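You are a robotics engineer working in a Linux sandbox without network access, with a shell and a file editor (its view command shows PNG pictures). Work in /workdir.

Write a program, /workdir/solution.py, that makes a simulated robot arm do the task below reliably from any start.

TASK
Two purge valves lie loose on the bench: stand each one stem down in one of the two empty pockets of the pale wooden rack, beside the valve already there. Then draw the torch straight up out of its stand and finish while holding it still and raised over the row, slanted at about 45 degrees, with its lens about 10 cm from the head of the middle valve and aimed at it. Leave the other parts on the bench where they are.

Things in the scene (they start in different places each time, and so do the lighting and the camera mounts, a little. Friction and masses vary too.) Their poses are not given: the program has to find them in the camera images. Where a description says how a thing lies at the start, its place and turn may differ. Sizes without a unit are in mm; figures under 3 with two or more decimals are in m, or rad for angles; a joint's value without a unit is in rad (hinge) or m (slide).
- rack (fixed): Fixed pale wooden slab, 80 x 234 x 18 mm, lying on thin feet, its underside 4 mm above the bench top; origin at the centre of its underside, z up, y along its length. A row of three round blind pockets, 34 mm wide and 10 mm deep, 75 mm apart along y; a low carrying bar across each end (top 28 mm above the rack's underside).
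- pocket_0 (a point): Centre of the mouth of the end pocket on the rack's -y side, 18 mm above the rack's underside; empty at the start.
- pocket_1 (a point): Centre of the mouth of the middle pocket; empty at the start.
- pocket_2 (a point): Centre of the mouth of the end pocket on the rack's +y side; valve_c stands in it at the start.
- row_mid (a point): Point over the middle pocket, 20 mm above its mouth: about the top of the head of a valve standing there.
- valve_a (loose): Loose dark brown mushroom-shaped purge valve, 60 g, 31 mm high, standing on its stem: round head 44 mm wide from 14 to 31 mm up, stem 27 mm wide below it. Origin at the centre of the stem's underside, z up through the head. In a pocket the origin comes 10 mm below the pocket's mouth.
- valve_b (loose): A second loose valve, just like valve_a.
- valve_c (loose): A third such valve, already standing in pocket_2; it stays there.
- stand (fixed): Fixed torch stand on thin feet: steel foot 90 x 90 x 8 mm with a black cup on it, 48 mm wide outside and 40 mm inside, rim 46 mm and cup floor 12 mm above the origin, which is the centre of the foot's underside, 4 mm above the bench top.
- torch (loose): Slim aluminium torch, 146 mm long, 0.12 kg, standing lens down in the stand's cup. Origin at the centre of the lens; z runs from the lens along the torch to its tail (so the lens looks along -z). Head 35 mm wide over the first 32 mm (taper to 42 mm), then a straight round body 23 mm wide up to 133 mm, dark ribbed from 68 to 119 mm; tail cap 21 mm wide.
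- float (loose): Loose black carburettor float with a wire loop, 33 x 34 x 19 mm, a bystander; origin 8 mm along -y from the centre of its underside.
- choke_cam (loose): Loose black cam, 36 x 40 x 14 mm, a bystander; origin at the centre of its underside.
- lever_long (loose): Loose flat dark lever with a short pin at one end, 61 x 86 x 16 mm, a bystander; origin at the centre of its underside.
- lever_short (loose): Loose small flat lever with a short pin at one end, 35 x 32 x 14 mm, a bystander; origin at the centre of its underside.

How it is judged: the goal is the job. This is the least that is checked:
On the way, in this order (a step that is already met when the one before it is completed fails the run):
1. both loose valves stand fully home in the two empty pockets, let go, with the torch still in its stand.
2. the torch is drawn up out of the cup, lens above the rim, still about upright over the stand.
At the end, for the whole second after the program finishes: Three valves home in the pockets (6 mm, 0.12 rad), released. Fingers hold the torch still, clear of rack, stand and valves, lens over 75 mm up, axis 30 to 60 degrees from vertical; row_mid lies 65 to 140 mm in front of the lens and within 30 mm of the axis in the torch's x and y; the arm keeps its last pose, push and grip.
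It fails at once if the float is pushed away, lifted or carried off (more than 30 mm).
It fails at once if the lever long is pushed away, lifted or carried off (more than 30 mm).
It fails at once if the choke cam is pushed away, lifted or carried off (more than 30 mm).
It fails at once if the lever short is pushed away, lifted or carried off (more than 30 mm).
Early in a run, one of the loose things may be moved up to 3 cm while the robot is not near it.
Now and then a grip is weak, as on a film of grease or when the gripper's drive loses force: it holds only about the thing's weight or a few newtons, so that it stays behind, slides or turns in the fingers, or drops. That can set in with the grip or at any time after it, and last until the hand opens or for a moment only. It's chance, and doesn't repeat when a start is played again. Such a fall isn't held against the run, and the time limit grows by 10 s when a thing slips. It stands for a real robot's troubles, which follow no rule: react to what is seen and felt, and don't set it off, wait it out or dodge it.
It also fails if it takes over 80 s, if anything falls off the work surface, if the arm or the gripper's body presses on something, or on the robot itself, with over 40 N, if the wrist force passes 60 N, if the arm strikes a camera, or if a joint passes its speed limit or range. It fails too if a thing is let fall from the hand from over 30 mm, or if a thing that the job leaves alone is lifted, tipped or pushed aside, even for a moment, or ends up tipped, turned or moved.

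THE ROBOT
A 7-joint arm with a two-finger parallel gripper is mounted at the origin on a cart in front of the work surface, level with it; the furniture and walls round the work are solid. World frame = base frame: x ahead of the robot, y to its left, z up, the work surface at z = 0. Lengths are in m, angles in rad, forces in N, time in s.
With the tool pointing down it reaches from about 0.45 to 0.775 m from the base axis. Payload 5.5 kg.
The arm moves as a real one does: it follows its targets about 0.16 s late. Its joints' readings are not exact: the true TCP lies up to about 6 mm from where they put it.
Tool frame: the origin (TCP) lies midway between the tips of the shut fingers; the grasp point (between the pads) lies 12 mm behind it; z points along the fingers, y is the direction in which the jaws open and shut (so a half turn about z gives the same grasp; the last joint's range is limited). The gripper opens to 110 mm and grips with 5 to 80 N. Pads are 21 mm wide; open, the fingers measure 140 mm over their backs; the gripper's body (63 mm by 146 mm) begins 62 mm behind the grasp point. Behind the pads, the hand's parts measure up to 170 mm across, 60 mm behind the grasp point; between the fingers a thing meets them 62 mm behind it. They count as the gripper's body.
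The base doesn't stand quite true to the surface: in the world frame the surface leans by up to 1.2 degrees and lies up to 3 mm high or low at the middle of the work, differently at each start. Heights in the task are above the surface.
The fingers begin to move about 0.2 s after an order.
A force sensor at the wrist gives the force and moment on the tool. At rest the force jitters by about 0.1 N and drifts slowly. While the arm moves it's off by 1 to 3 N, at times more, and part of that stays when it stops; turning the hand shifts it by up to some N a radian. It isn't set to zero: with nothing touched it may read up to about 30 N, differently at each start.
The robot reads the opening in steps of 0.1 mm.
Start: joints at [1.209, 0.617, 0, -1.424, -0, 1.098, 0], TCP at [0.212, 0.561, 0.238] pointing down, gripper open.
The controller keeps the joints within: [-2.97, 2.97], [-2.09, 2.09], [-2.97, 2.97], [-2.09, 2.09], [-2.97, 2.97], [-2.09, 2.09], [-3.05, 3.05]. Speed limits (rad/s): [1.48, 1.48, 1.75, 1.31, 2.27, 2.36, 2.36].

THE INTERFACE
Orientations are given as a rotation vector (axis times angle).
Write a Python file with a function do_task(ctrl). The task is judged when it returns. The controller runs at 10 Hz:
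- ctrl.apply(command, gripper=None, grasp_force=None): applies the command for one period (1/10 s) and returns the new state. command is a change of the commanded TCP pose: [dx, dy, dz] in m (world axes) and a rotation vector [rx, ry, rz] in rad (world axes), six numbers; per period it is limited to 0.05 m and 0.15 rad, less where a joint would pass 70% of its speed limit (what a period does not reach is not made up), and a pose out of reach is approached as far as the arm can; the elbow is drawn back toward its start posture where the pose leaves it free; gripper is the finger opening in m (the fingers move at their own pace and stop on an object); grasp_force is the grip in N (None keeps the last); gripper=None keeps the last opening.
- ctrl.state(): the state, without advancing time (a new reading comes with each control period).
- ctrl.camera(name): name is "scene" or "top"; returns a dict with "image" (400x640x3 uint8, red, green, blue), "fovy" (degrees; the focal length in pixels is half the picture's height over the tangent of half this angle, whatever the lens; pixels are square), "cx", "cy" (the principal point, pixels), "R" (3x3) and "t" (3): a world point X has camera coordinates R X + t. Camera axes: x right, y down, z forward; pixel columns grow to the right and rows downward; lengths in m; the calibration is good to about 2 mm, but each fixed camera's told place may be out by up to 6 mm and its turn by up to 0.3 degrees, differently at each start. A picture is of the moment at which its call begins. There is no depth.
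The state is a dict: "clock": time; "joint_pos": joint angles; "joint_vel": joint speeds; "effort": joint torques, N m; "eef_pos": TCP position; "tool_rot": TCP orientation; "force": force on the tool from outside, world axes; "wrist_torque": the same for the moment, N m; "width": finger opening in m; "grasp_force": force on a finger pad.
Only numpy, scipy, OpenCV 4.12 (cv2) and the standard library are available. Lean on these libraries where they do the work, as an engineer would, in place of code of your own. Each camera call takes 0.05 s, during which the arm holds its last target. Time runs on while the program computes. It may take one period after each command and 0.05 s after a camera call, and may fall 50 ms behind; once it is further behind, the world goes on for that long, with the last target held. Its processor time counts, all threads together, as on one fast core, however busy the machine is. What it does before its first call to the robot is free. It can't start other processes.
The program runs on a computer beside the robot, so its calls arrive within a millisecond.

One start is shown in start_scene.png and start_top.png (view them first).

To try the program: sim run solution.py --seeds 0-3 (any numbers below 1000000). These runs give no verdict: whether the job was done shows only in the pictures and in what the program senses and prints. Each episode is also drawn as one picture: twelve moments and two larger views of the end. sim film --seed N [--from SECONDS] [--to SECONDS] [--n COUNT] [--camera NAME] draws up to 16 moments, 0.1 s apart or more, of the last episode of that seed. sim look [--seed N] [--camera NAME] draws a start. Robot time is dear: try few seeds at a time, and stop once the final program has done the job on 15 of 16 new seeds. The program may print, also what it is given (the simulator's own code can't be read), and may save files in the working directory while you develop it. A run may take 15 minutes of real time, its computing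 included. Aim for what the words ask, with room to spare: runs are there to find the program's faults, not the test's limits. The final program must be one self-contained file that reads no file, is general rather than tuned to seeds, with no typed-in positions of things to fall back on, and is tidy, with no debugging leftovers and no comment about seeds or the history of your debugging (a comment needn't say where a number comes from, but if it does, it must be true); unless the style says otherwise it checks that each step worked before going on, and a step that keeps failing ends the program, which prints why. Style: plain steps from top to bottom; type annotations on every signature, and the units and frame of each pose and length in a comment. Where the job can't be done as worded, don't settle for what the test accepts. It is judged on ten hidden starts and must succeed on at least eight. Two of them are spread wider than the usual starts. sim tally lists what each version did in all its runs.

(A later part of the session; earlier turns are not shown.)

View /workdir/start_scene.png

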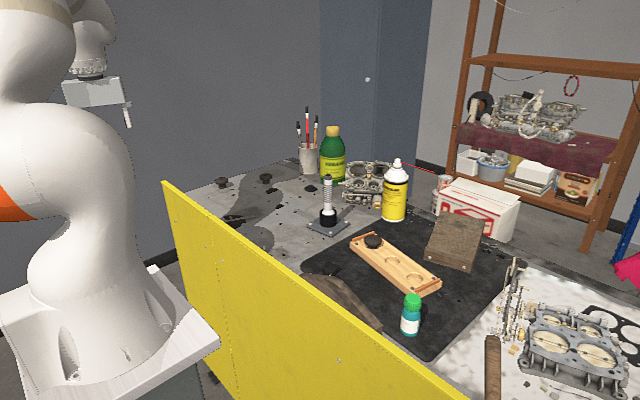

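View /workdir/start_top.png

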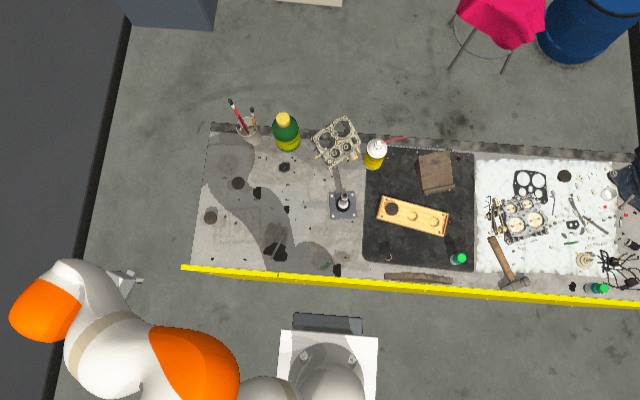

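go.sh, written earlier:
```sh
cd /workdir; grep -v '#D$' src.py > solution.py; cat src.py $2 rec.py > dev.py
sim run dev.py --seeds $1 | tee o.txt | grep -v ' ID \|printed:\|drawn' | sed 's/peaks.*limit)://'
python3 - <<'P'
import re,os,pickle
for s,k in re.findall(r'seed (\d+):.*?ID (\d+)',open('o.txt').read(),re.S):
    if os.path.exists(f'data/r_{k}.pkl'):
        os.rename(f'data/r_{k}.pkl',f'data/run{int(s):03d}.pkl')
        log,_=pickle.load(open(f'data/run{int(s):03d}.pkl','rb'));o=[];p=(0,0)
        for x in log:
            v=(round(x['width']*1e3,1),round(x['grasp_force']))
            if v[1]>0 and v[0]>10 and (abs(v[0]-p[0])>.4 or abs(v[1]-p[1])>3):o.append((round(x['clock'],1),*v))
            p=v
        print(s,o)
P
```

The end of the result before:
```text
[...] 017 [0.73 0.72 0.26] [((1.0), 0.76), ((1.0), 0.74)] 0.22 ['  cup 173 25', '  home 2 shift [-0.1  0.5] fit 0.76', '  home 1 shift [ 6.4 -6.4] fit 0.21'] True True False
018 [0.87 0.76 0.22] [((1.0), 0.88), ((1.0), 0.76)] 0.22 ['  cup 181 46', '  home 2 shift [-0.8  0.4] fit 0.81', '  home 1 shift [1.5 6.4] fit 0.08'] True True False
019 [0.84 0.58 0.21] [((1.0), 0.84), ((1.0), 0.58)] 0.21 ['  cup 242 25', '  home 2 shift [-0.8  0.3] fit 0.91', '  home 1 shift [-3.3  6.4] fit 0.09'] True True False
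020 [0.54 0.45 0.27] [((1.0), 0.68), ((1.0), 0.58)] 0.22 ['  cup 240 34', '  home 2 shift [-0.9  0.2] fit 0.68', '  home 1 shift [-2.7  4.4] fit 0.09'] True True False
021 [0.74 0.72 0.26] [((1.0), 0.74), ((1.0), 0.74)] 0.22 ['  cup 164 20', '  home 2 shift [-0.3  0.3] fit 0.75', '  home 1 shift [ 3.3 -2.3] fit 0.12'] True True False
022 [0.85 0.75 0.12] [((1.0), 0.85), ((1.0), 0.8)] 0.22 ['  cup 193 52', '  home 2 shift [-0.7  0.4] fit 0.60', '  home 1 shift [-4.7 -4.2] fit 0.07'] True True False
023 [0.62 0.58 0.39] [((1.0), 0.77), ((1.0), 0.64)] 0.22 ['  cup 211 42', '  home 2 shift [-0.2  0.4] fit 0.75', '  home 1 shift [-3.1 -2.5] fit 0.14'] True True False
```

```bash
cd /workdir; bash go.sh 0,16,20,23
```

```text
seed 0: ran (50.44 s, 0.49 s of it while the program computed)
   {'wrist_N': 33.13, 'joint_speed': 0.55}
    [0.66, 0.63]
      hover 0.91 0.91 was 0.88 [ 0.2 -0.6]
      hand shift [ 1.8 -2.4] fit 0.72
      head [522.4 384.7  31. ] level 35.9 vs 31.0 error [-3.2 -6.4  4.9] push [-1.9 -1.9 13. ]
      width 40.9
      stem shift [-0.4 -0.6] fit 0.83 tip 0.00
      rack level 41.1 expected 42.9 slid 2.0 push [-6.5 -1.9 31.3]
      correction [ 1.3 -5.   0. ] yaw 150
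      depth 9.3 push [0. 0. 0.]
      home 1 shift [0.1 0.6] fit 0.82
    17.6 s: a valve is home in pocket 1.
      follow []
      hover 0.58 0.78 was 0.79 [ 1.1 -1.4]
    19.1 s: pocket 0: the valve is no longer where it was seen.
      home 0 shift [-2.1  4.9] fit 0.15
      poses [0.417 0.266 0.024] [0.64 0.49 0.28 0.25 0.26 0.29 0.3  0.28 0.28 0.25 0.24 0.22 0.21 0.24
     0.25 0.29 0.32 0.35 0.39 0.36 0.42 0.37 0.34 0.3  0.28 0.26]
      poses [0.393 0.23  0.024] [0.21 0.15 0.1  0.13 0.15 0.15 0.2  0.21 0.2  0.18 0.14 0.12 0.18 0.16
     0.17 0.24 0.28 0.21 0.16 0.11 0.13 0.16 0.22 0.21 0.14 0.1 ]
      poses [0.51  0.386 0.024] [0.07 0.07 0.05 0.06 0.08 0.07 0.09 0.08 0.09 0.08 0.08 0.06 0.05 0.08
     0.07 0.04 0.05 0.05 0.05 0.05 0.06 0.06 0.06 0.07 0.06 0.05]
      poses [0.395 0.246 0.024] [0.62 0.46 0.18 0.23 0.23 0.23 0.22 0.25 0.27 0.19 0.17 0.18 0.27 0.34
     0.35 0.3  0.34 0.35 0.39 0.35 0.41 0.38 0.31 0.25 0.21 0.14]
      again [(array([0.406, 0.259, 0.   ]), array([0., 0., 1.]), np.float64(0.64)), (array([0.494, 0.357, 0.013]), array([0.47, 0.81, 0.34]), np.float64(0.01))]
      hover 0.80 0.80 was 0.78 [-0.1  0. ]
      hand shift [ 1.3 -2.3] fit 0.76
      head [405.9 259.5  31. ] level 35.1 vs 34.1 error [2.4 5.1 1.1] push [-4.1 -1.8 24.1]
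      width 42.5
      stem shift [0.1 0.1] fit 0.71 tip 0.00
      rack level 40.3 expected 41.1 slid -0.3 push [-3.8 -0.9 20.6]
      correction [3.  4.6 0. ] yaw 147
      depth 9.3 push [0. 0. 0.]
      home 0 shift [-0.   0.6] fit 0.85
    37.8 s: a valve is home in pocket 0.
      hand shift [ 2.3 -1. ] fit 0.69
      torch shift [0.1 0.3] fit 0.67 error -0.3
      width 23.9
      cup push [0.5 2.8 0. ]
      cup push [-0.1  0.7 -0. ]
      in hand slide 2 turn 0.00 fit 0.77
    45.4 s: the torch is out of its stand.
      in hand slide 0 turn 0.00 fit 0.75
      home 0 shift [0.1 0.7] fit 0.89
      home 1 shift [0.1 0.7] fit 0.82
      home 2 shift [-0.1  0.5] fit 0.69
    49.1 s: done: three valves are home and the torch is aimed at the middle one.
seed 16: ran (49.76 s, 0.36 s of it while the program computed)
   {'wrist_N': 22.84, 'joint_speed': 0.58}
    [0.82, 0.62]
      hover 0.79 0.79 was 0.74 [ 0.3 -0.6]
      hand shift [ 1.8 -0.9] fit 0.76
      head [386.6 224.1  31. ] level 31.3 vs 31.0 error [2.  4.2 0.3] push [-0.  -0.4  6.3]
      width 42.5
      stem shift [-0.8  0.2] fit 0.77 tip 0.00
      rack level 41.9 expected 38.3 slid -0.6 push [-2.9  1.8 14.9]
      correction [0.1 3.9 0. ] yaw 124
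      depth 9.3 push [0. 0. 0.]
      home 1 shift [-0.3  0.8] fit 0.62
    20.3 s: a valve is home in pocket 1.
      follow [(np.float64(0.78), 0)]
      hover 0.88 0.88 was 0.93 [-0.1 -0.9]
      hand shift [ 1.8 -0.8] fit 0.74
      head [475.  242.1  31. ] level 30.8 vs 31.3 error [ 0.3  0.6 -0.5] push [-2.  -1.8 16. ]
      width 42.6
      stem shift [-2.1 -0.1] fit 0.71 tip 0.00
      rack level 42.5 expected 41.9 slid 0.3 push [-2.2  1.7 14.1]
      correction [ 1.4 -2.8  0. ] yaw 159
      depth 9.3 push [0. 0. 0.]
      home 0 shift [-0.2  1. ] fit 0.59
    38.6 s: a valve is home in pocket 0.
      hand shift [ 1.7 -0.4] fit 0.71
      torch shift [-0.9 -1.6] fit 0.81 error -3.9
      width 22.8
      cup push [-0.   0.2 -0. ]
      in hand slide -2 turn 0.00 fit 0.71
    46.0 s: the torch is out of its stand.
      in hand slide -2 turn 0.00 fit 0.75
      home 0 shift [-0.4  1.4] fit 0.66
      home 1 shift [-0.4  1.2] fit 0.68
      home 2 shift [-0.6  0.9] fit 0.71
    48.4 s: done: three valves are home and the torch is aimed at the middle one.
seed 20: ran (51.43 s, 0.33 s of it while the program computed)
   {'wrist_N': 19.85, 'joint_speed': 0.57}
    [0.55, 0.46]
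      hover 0.89 0.89 was 0.88 [-0.1 -0. ]
      hand shift [ 1.8 -0.8] fit 0.52
      head [465.6 276.   31. ] level 26.4 vs 31.0 error [ 2.4  4.4 -4.6] push [-0.4 -0.5  3.5]
      width 42.8
      stem shift [0.8 0.3] fit 0.80 tip 0.00
      rack level 40.8 expected 33.4 slid -0.8 push [-1.6  0.5  6.8]
      correction [-1.1  5.1  0. ] yaw 123
      depth 9.3 push [0. 0. 0.]
      home 1 shift [-0.3  0.5] fit 0.69
    20.3 s: a valve is home in pocket 1.
      follow []
      hover 0.63 0.63 was 0.67 [0.1 0.1]
      hand shift [ 2.  -0.9] fit 0.67
      head [605.8 312.9  31. ] level 27.2 vs 26.4 error [0.4 0.6 0.8] push [-1.1 -0.8 11.3]
      width 42.9
      stem shift [0.9 0.8] fit 0.92 tip 0.00
      rack level 41.5 expected 40.8 slid -2.1 push [-2.8  2.1 16.4]
      correction [1.1 0.3 0. ] yaw 147
      depth 9.3 push [0. 0. 0.]
      home 0 shift [-0.5  0.6] fit 0.66
    39.7 s: a valve is home in pocket 0.
      hand shift [ 1.9 -1.5] fit 0.64
      torch shift [-0.3 -1.4] fit 0.66 error -1.6
      width 22.8
      cup push [ 0.  -0.2 -0. ]
      in hand slide -2 turn 0.00 fit 0.87
    47.2 s: the torch is out of its stand.
      in hand slide -2 turn -0.05 fit 0.80
      home 0 shift [-0.4  0.6] fit 0.65
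      home 1 shift [-0.3  0.5] fit 0.68
      home 2 shift [-0.8  0.2] fit 0.67
    50.1 s: done: three valves are home and the torch is aimed at the middle one.
seed 23: ran (45.83 s, 0.33 s of it while the program computed)
   {'wrist_N': 33.0, 'joint_speed': 0.56}
    [0.6, 0.59]
      hover 0.78 0.78 was 0.76 [ 0. -0.]
      hand shift [ 0.8 -1.4] fit 0.69
      head [520.1 410.9  31. ] level 27.8 vs 31.0 error [ 0.9  1.8 -3.2] push [-0.4 -0.2  5.4]
      width 41.0
      stem shift [0.1 0.2] fit 0.90 tip 0.00
      rack level 38.9 expected 34.8 slid -0.7 push [-4.4 -0.4 21. ]
      correction [ 1.1 -1.   0. ] yaw 140
      depth 9.3 push [0. 0. 0.]
      home 1 shift [0.2 0.4] fit 0.75
    18.9 s: a valve is home in pocket 1.
      follow [(np.float64(0.56), 1)]
      hover 0.79 0.79 was 0.77 [ 0.1 -0.1]
      hand shift [ 0.5 -1.1] fit 0.72
      head [411.4 250.7  31. ] level 29.4 vs 27.8 error [0.1 0.2 1.6] push [-3.8 -2.1 24.4]
      width 42.8
      stem shift [0.2 0.4] fit 0.89 tip 0.00
      rack level 39.7 expected 38.9 slid -1.3 push [-5.   0.5 22.9]
      correction [2. 1. 0.] yaw 139
      depth 9.3 push [0. 0. 0.]
      home 0 shift [-0.   0.6] fit 0.84
    34.8 s: a valve is home in pocket 0.
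      hand shift [ 0.4 -0.4] fit 0.66
      torch shift [-2.1 -2.2] fit 0.65 error 0.7
      width 22.9
      cup push [ 0.  -0.1 -0. ]
      in hand slide -2 turn 0.00 fit 0.77
    41.7 s: the torch is out of its stand.
      in hand slide -6 turn 0.00 fit 0.52
      home 0 shift [-0.   0.6] fit 0.87
      home 1 shift [0.1 0.3] fit 0.75
      home 2 shift [-0.4  0.2] fit 0.67
    44.5 s: done: three valves are home and the torch is aimed at the middle one.
4 run
0 [(7.6, 40.9, 18), (28.6, 42.5, 18), (42.8, 23.9, 12), (43.4, 22.8, 58)]
16 [(8.5, 42.5, 18), (27.8, 42.6, 18), (43.9, 22.8, 12), (44.2, 22.1, 60)]
20 [(9.1, 42.8, 18), (28.7, 42.9, 18), (44.9, 22.8, 12), (45.2, 22.1, 60)]
23 [(8.8, 41.0, 18), (25.5, 42.8, 18), (39.5, 22.9, 12), (39.8, 22.2, 60)]
```

```bash
cd /workdir; cat > h1.py <<'E'


_seat=seat_valve;_aim=aim_torch;_turn=turn_valve_up;H={'v':1,'t':0,'inv':0}
def seat_valve(arm,bench,index):
    if H['v']<=0: return _seat(arm,bench,index)
    H['v']-=1
    site,_=bench.for_arm(free_spot(bench.top,bench,min(bench.valves,key=lambda v:spacing(v.origin,arm.tcp))))
    d=np.pi/2+np.random.default_rng(int(bench.stand[0]*1e5)).uniform(-.5,.5)
    travel(arm,bench,site,d-np.pi/2);arm.move(site+.035*UP,lean=leaning(1.0,d));arm.touch_down(site[2]+.005);arm.open(.07);arm.move(arm.tcp+.05*UP)
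    raise StepFailed('HARNESS laid valve')
def turn_valve_up(arm,bench,valve,top):
    if H['inv']:
        H['inv']=0;import dataclasses
        valve=dataclasses.replace(valve,origin=valve.origin+VALVE_RIM*(valve.axis-valve.axis*[-1,-1,1]),axis=valve.axis*[-1,-1,1]);bench.valves=[valve if spacing(v.origin,valve.origin)<.06 else v for v in bench.valves]
    _turn(arm,bench,valve,top)
def aim_torch(arm,bench,hold):
    if H['t']<=0: return _aim(arm,bench,hold)
    H['t']-=1
    site=np.array([.52,.28,0]) if bench.stand[1]>-.1 else np.array([.46,0.0,0]);site,_=bench.for_arm(site)
    arm.move(np.r_[site[:2],.21],0.1);arm.move(site+.06*UP,lean=leaning(1.22,np.pi/2+.1));arm.touch_down(.02);arm.open(.07);arm.move(arm.tcp+.1*UP)
    raise StepFailed('HARNESS laid torch')
E
(cat h1.py; echo "H.update(v=0,t=1)") > h2.py; (cat h1.py; echo "H.update(inv=1)") > h3.py
bash go.sh 1,8 h1.py | grep -v 'hand shift\|hover\|cup\|stem\|corr'; bash go.sh 6,7 h2.py | grep -v 'hand shift\|hover\|stem\|corr\|head\|rack'
```

```text
seed 1: ran (30.62 s, 0.28 s of it while the program computed)
   {'wrist_N': 15.63, 'joint_speed': 0.7}
    [0.88, 0.88]
      head [465.3 396.   31. ] level 30.2 vs 31.0 error [-1.9 -4.2 -0.8] push [-0.5 -0.8 11.1]
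      width 42.4
    20.0 s: pocket 1: the arm does not reach its target.
    29.3 s: stopped: the arm does not reach its target.
seed 8: stopped at 100.01 s: out of time (100.01 s, 1.12 s of it while the program computed)
   {'wrist_N': 27.61, 'joint_speed': 0.54}
    [0.85, 0.77]
      head [476.5 364.   31. ] level 29.1 vs 31.0 error [ 0.   0.1 -1.9] push [-0.3  0.   3.3]
      width 41.5
    18.9 s: pocket 1: HARNESS laid valve.
      home 1 shift [ 3.3 -2. ] fit 0.10
      poses [0.453 0.296 0.024] [0.65 0.54 0.31 0.3  0.3  0.29 0.3  0.3  0.31 0.27 0.24 0.21 0.22 0.22
     0.26 0.26 0.29 0.38 0.45 0.46 0.47 0.48 0.44 0.46 0.41 0.37]
      poses [0.525 0.305 0.024] [0.57 0.65 0.39 0.37 0.3  0.29 0.29 0.32 0.47 0.51 0.51 0.34 0.37 0.4
     0.35 0.49 0.75 0.81 0.67 0.44 0.49 0.51 0.51 0.72 0.73 0.47]
      poses [0.42  0.281 0.024] [0.48 0.39 0.16 0.18 0.19 0.21 0.23 0.24 0.24 0.21 0.22 0.24 0.32 0.45
     0.5  0.5  0.52 0.5  0.47 0.41 0.41 0.28 0.22 0.18 0.13 0.14]
      poses [0.477 0.364 0.024] [0.09 0.07 0.08 0.08 0.08 0.08 0.08 0.08 0.06 0.08 0.08 0.11 0.1  0.09
     0.11 0.09 0.08 0.08 0.09 0.07 0.07 0.06 0.06 0.06 0.1  0.11]
      poses [0.421 0.289 0.024] [0.54 0.43 0.19 0.18 0.19 0.21 0.23 0.29 0.27 0.23 0.23 0.32 0.39 0.47
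     0.53 0.51 0.52 0.5  0.48 0.43 0.41 0.29 0.24 0.23 0.22 0.18]
      again [(array([0.535, 0.329, 0.013]), array([-0.66, -0.66,  0.34]), np.float64(0.74)), (array([0.442, 0.295, 0.   ]), array([0., 0., 1.]), np.float64(0.65)), (array([0.511, 0.361, 0.013]), array([-0.94,  0.  ,  0.34]), np.float64(0.01))]
      head [441.6 295.3  31. ] level 29.9 vs 29.1 error [-0.  -0.   0.7] push [-3.4 -1.4 21.1]
      width 41.8
      rack level 35.4 expected 36.9 slid 4.4 push [-0.1  1.   5.6]
      depth 9.3 push [0. 0. 0.]
      home 1 shift [-0.6  0.5] fit 0.80
    41.7 s: a valve is home in pocket 1.
      follow []
    41.7 s: a valve has fallen over and is turned up.
      width 39.9
      turned up at [ 0.525  0.323 -0.002] tcp [0.525 0.323 0.026] push [-0.  -1.3  5.7]
      home 0 shift [-0.6  1.3] fit 0.12
      poses [0.549 0.311 0.024] [0.6  0.65 0.58 0.48 0.36 0.33 0.33 0.3  0.27 0.28 0.53 0.85 0.69 0.53
     0.4  0.38 0.42 0.53 0.68 0.71 0.63 0.42 0.41 0.46 0.43 0.51]
      poses [0.48  0.347 0.024] [0.08 0.08 0.08 0.08 0.08 0.08 0.11 0.1  0.09 0.1  0.09 0.08 0.1  0.12
     0.09 0.07 0.08 0.08 0.08 0.08 0.1  0.09 0.08 0.11 0.12 0.09]
      poses [0.429 0.275 0.024] [0.04 0.04 0.04 0.05 0.04 0.04 0.04 0.05 0.05 0.05 0.05 0.05 0.06 0.05
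     0.05 0.05 0.05 0.04 0.04 0.03 0.03 0.03 0.04 0.04 0.04 0.03]
      poses [0.519 0.313 0.021] [0.23 0.25 0.1  0.13 0.18 0.13 0.1  0.17 0.29 0.3  0.34 0.43 0.62 0.55
     0.41 0.36 0.37 0.35 0.3  0.22 0.18 0.18 0.23 0.26 0.12 0.19]
      again [(array([0.555, 0.306, 0.013]), array([-0.66,  0.66,  0.34]), np.float64(0.8)), (array([0.471, 0.37 , 0.013]), array([ 0.81, -0.47,  0.34]), np.float64(0.01)), (array([0.447, 0.254, 0.013]), array([-0.81,  0.47,  0.34]), np.float64(0.0))]
    56.9 s: a valve has fallen over and is turned up.
      width 42.8
      turned up at [ 0.47   0.363 -0.002] tcp [0.47  0.363 0.018] push [-0.5  1.   5.6]
      home 0 shift [-0.4  1.3] fit 0.13
      poses [0.456 0.365 0.024] [0.7  0.54 0.19 0.18 0.22 0.3  0.3  0.3  0.27 0.28 0.26 0.35 0.46 0.51
     0.53 0.53 0.59 0.59 0.57 0.59 0.53 0.37 0.3  0.28 0.22 0.22]
      poses [0.492 0.371 0.024] [0.28 0.22 0.39 0.31 0.28 0.3  0.33 0.31 0.35 0.15 0.16 0.16 0.23 0.22
     0.23 0.29 0.34 0.28 0.25 0.26 0.28 0.34 0.37 0.38 0.36 0.34]
      poses [0.429 0.275 0.024] [0.04 0.05 0.04 0.05 0.05 0.04 0.05 0.06 0.06 0.06 0.06 0.05 0.05 0.06
     0.09 0.06 0.09 0.07 0.06 0.05 0.06 0.03 0.04 0.08 0.06 0.05]
      poses [0.539 0.322 0.021] [0.05 0.04 0.05 0.05 0.05 0.02 0.03 0.03 0.03 0.03 0.03 0.04 0.04 0.05
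     0.05 0.07 0.07 0.05 0.06 0.04 0.04 0.05 0.04 0.04 0.03 0.03]
      again [(array([0.468, 0.368, 0.   ]), array([0., 0., 1.]), np.float64(0.69)), (array([0.46 , 0.276, 0.013]), array([-0.94,  0.  ,  0.34]), np.float64(0.01)), (array([0.568, 0.34 , 0.013]), array([-0.81, -0.47,  0.34]), np.float64(0.0))]
      head [467.7 368.4  31. ] level 29.2 vs 29.1 error [-1.1 -2.2  0.1] push [-1.  -0.6  8.1]
      width 42.6
      rack level 36.4 expected 36.9 slid 3.6 push [-2.4 -0.2 11.5]
      depth 9.3 push [0. 0. 0.]
      home 0 shift [-0.2  0.8] fit 0.85
    94.6 s: a valve is home in pocket 0.
      torch shift [ 0.8 -1.1] fit 0.70 error -0.1
      width 24.6
2 run
1 [(8.3, 42.5, 18)]
8 [(8.4, 41.5, 18), (8.6, 41.5, 4), (8.7, 41.1, 18), (31.8, 41.8, 18), (32.0, 40.2, 18), (45.8, 39.9, 18), (62.6, 42.8, 18), (84.1, 42.6, 18), (99.6, 24.6, 12)]
seed 6: stopped at 90.00 s: out of time (90.0 s, 1.34 s of it while the program computed)
   {'wrist_N': 38.44, 'joint_speed': 0.51}
    [0.84, 0.83]
      width 41.2
      depth 9.3 push [0. 0. 0.]
      home 1 shift [-0.1  0.7] fit 0.73
    18.2 s: a valve is home in pocket 1.
      follow [(np.float64(0.82), 1)]
      width 41.0
    29.7 s: pocket 0: the arm does not reach its target.
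      home 0 shift [-6.4  1.5] fit 0.78
      poses [ 0.576 -0.028  0.024] [0.85 0.64 0.3  0.28 0.38 0.45 0.43 0.4  0.42 0.43 0.42 0.39 0.43 0.45
     0.55 0.57 0.53 0.48 0.45 0.41 0.36 0.32 0.29 0.27 0.28 0.27]
      poses [ 0.54  -0.034  0.024] [0.23 0.23 0.15 0.15 0.1  0.14 0.18 0.14 0.17 0.14 0.16 0.18 0.2  0.17
     0.2  0.23 0.21 0.23 0.22 0.17 0.17 0.13 0.12 0.13 0.12 0.11]
      poses [0.54  0.275 0.024] [0.05 0.05 0.05 0.04 0.03 0.04 0.02 0.03 0.03 0.07 0.07 0.07 0.07 0.05
     0.05 0.05 0.04 0.04 0.05 0.06 0.04 0.05 0.04 0.04 0.05 0.04]
      poses [0.618 0.222 0.024] [0.05 0.05 0.07 0.08 0.05 0.03 0.06 0.05 0.05 0.05 0.04 0.06 0.06 0.06
     0.05 0.04 0.05 0.05 0.05 0.03 0.04 0.03 0.03 0.04 0.04 0.05]
      again [(array([ 0.565, -0.034,  0.022]), array([0., 0., 1.]), np.float64(0.85)), (array([0.567, 0.264, 0.013]), array([-0.66,  0.66,  0.34]), np.float64(0.01)), (array([0.604, 0.207, 0.013]), array([0.91, 0.24, 0.34]), np.float64(0.01))]
      width 41.1
    44.9 s: pocket 0: the arm does not reach its target.
      home 0 shift [-6.4  1.4] fit 0.75
      poses [ 0.558 -0.031  0.024] [0.82 0.63 0.17 0.27 0.29 0.3  0.35 0.38 0.39 0.44 0.4  0.39 0.41 0.45
     0.53 0.53 0.53 0.49 0.51 0.48 0.45 0.32 0.24 0.17 0.19 0.2 ]
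      poses [0.54  0.275 0.024] [0.05 0.05 0.05 0.05 0.03 0.04 0.03 0.03 0.03 0.06 0.06 0.07 0.09 0.04
     0.05 0.05 0.04 0.04 0.05 0.06 0.06 0.05 0.04 0.04 0.06 0.04]
      poses [0.633 0.23  0.024] [0.03 0.03 0.06 0.05 0.04 0.03 0.03 0.04 0.04 0.04 0.03 0.02 0.05 0.05
     0.04 0.04 0.04 0.03 0.03 0.03 0.03 0.03 0.03 0.03 0.03 0.02]
      poses [ 0.565 -0.034  0.046] [0.82 0.63 0.28 0.27 0.36 0.43 0.4  0.38 0.41 0.43 0.4  0.4  0.42 0.46
     0.54 0.54 0.53 0.49 0.51 0.48 0.46 0.39 0.29 0.24 0.25 0.3 ]
      again [(array([ 0.565, -0.034,  0.022]), array([0., 0., 1.]), np.float64(0.82)), (array([0.572, 0.258, 0.013]), array([-0.81,  0.47,  0.34]), np.float64(0.01)), (array([0.604, 0.218, 0.013]), array([0.94, 0.  , 0.34]), np.float64(0.01))]
      width 41.2
    60.0 s: pocket 0: the arm does not reach its target.
      home 0 shift [-5.9  1.9] fit 0.81
      poses [ 0.567 -0.046  0.024] [0.85 0.61 0.3  0.27 0.32 0.38 0.4  0.33 0.28 0.4  0.36 0.39 0.44 0.46
     0.53 0.53 0.51 0.48 0.48 0.53 0.46 0.38 0.29 0.22 0.24 0.22]
      poses [ 0.543 -0.019  0.024] [0.08 0.09 0.14 0.14 0.13 0.15 0.15 0.19 0.15 0.18 0.17 0.14 0.13 0.12
     0.15 0.09 0.09 0.07 0.08 0.09 0.08 0.12 0.13 0.07 0.1  0.14]
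      poses [0.54  0.275 0.024] [0.05 0.05 0.04 0.05 0.04 0.04 0.03 0.04 0.03 0.06 0.07 0.08 0.07 0.04
     0.04 0.05 0.05 0.04 0.05 0.07 0.04 0.05 0.04 0.04 0.05 0.05]
      poses [ 0.565 -0.034  0.046] [0.85 0.61 0.3  0.27 0.36 0.41 0.46 0.4  0.43 0.45 0.42 0.4  0.43 0.46
     0.53 0.54 0.51 0.49 0.5  0.54 0.46 0.4  0.29 0.22 0.24 0.22]
      again [(array([ 0.565, -0.037,  0.022]), array([0., 0., 1.]), np.float64(0.85)), (array([0.567, 0.264, 0.013]), array([-0.66,  0.66,  0.34]), np.float64(0.01))]
      width 42.4
    75.2 s: pocket 0: the arm does not reach its target.
      home 0 shift [-6.4  1.8] fit 0.76
      poses [ 0.567 -0.043  0.024] [0.85 0.64 0.28 0.26 0.32 0.44 0.42 0.33 0.36 0.4  0.37 0.39 0.42 0.46
     0.53 0.57 0.51 0.5  0.51 0.51 0.45 0.38 0.29 0.26 0.23 0.27]
      poses [ 0.534 -0.028  0.024] [0.13 0.14 0.13 0.12 0.09 0.09 0.08 0.1  0.11 0.14 0.13 0.15 0.17 0.14
     0.18 0.22 0.19 0.18 0.18 0.1  0.07 0.09 0.07 0.08 0.08 0.13]
      poses [0.54  0.275 0.024] [0.05 0.05 0.04 0.05 0.03 0.04 0.03 0.03 0.03 0.06 0.07 0.07 0.08 0.04
     0.05 0.06 0.04 0.04 0.05 0.08 0.05 0.04 0.04 0.04 0.05 0.04]
      poses [ 0.565 -0.037  0.046] [0.85 0.63 0.32 0.25 0.33 0.44 0.43 0.4  0.42 0.43 0.39 0.39 0.42 0.46
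     0.53 0.57 0.51 0.5  0.51 0.52 0.45 0.38 0.29 0.26 0.25 0.27]
      again [(array([ 0.564, -0.035,  0.022]), array([0., 0., 1.]), np.float64(0.85)), (array([0.572, 0.26 , 0.013]), array([-0.81,  0.47,  0.34]), np.float64(0.01))]
      width 42.8
seed 7: stopped at 80.00 s: out of time (80.0 s, 1.32 s of it while the program computed)
   {'wrist_N': 24.97, 'joint_speed': 0.57}
    [0.81, 0.65]
      width 40.6
      depth 9.3 push [0. 0. 0.]
      home 1 shift [-0.2  0.7] fit 0.66
    21.1 s: a valve is home in pocket 1.
      follow [(np.float64(0.73), 26)]
      width 42.6
      depth 9.3 push [0. 0. 0.]
      home 0 shift [-0.3  1. ] fit 0.67
    39.8 s: a valve is home in pocket 0.
      torch shift [-1.5  0.8] fit 0.84 error -1.7
      width 23.4
      cup push [ 0.   1.1 -0. ]
      in hand slide -6 turn 0.00 fit 0.83
    47.0 s: the torch is out of its stand.
    57.0 s: torch: HARNESS laid torch.
      cup 37 38
      cup 37 40
      fallen torch [0.519 0.275 0.027 4.706 0.167] -0.5876439809799194
      width 19.0
    71.0 s: torch: the fingers closed to 19.0 mm, which is the wrong width.
      cup 36 38
      cup 37 38
      fallen torch [0.52  0.275 0.027 4.686 0.165] -0.594084620475769
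2 run
6 [(8.3, 41.2, 18), (24.5, 41.0, 18), (40.7, 41.1, 18), (55.8, 42.2, 18), (55.9, 41.2, 16), (56.0, 41.2, 11), (56.1, 40.9, 18), (70.9, 42.4, 18), (86.1, 42.8, 18)]
7 [(7.6, 40.6, 18), (28.6, 42.6, 18), (44.8, 23.4, 12), (45.0, 22.5, 59), (71.0, 19.0, 52)]
```

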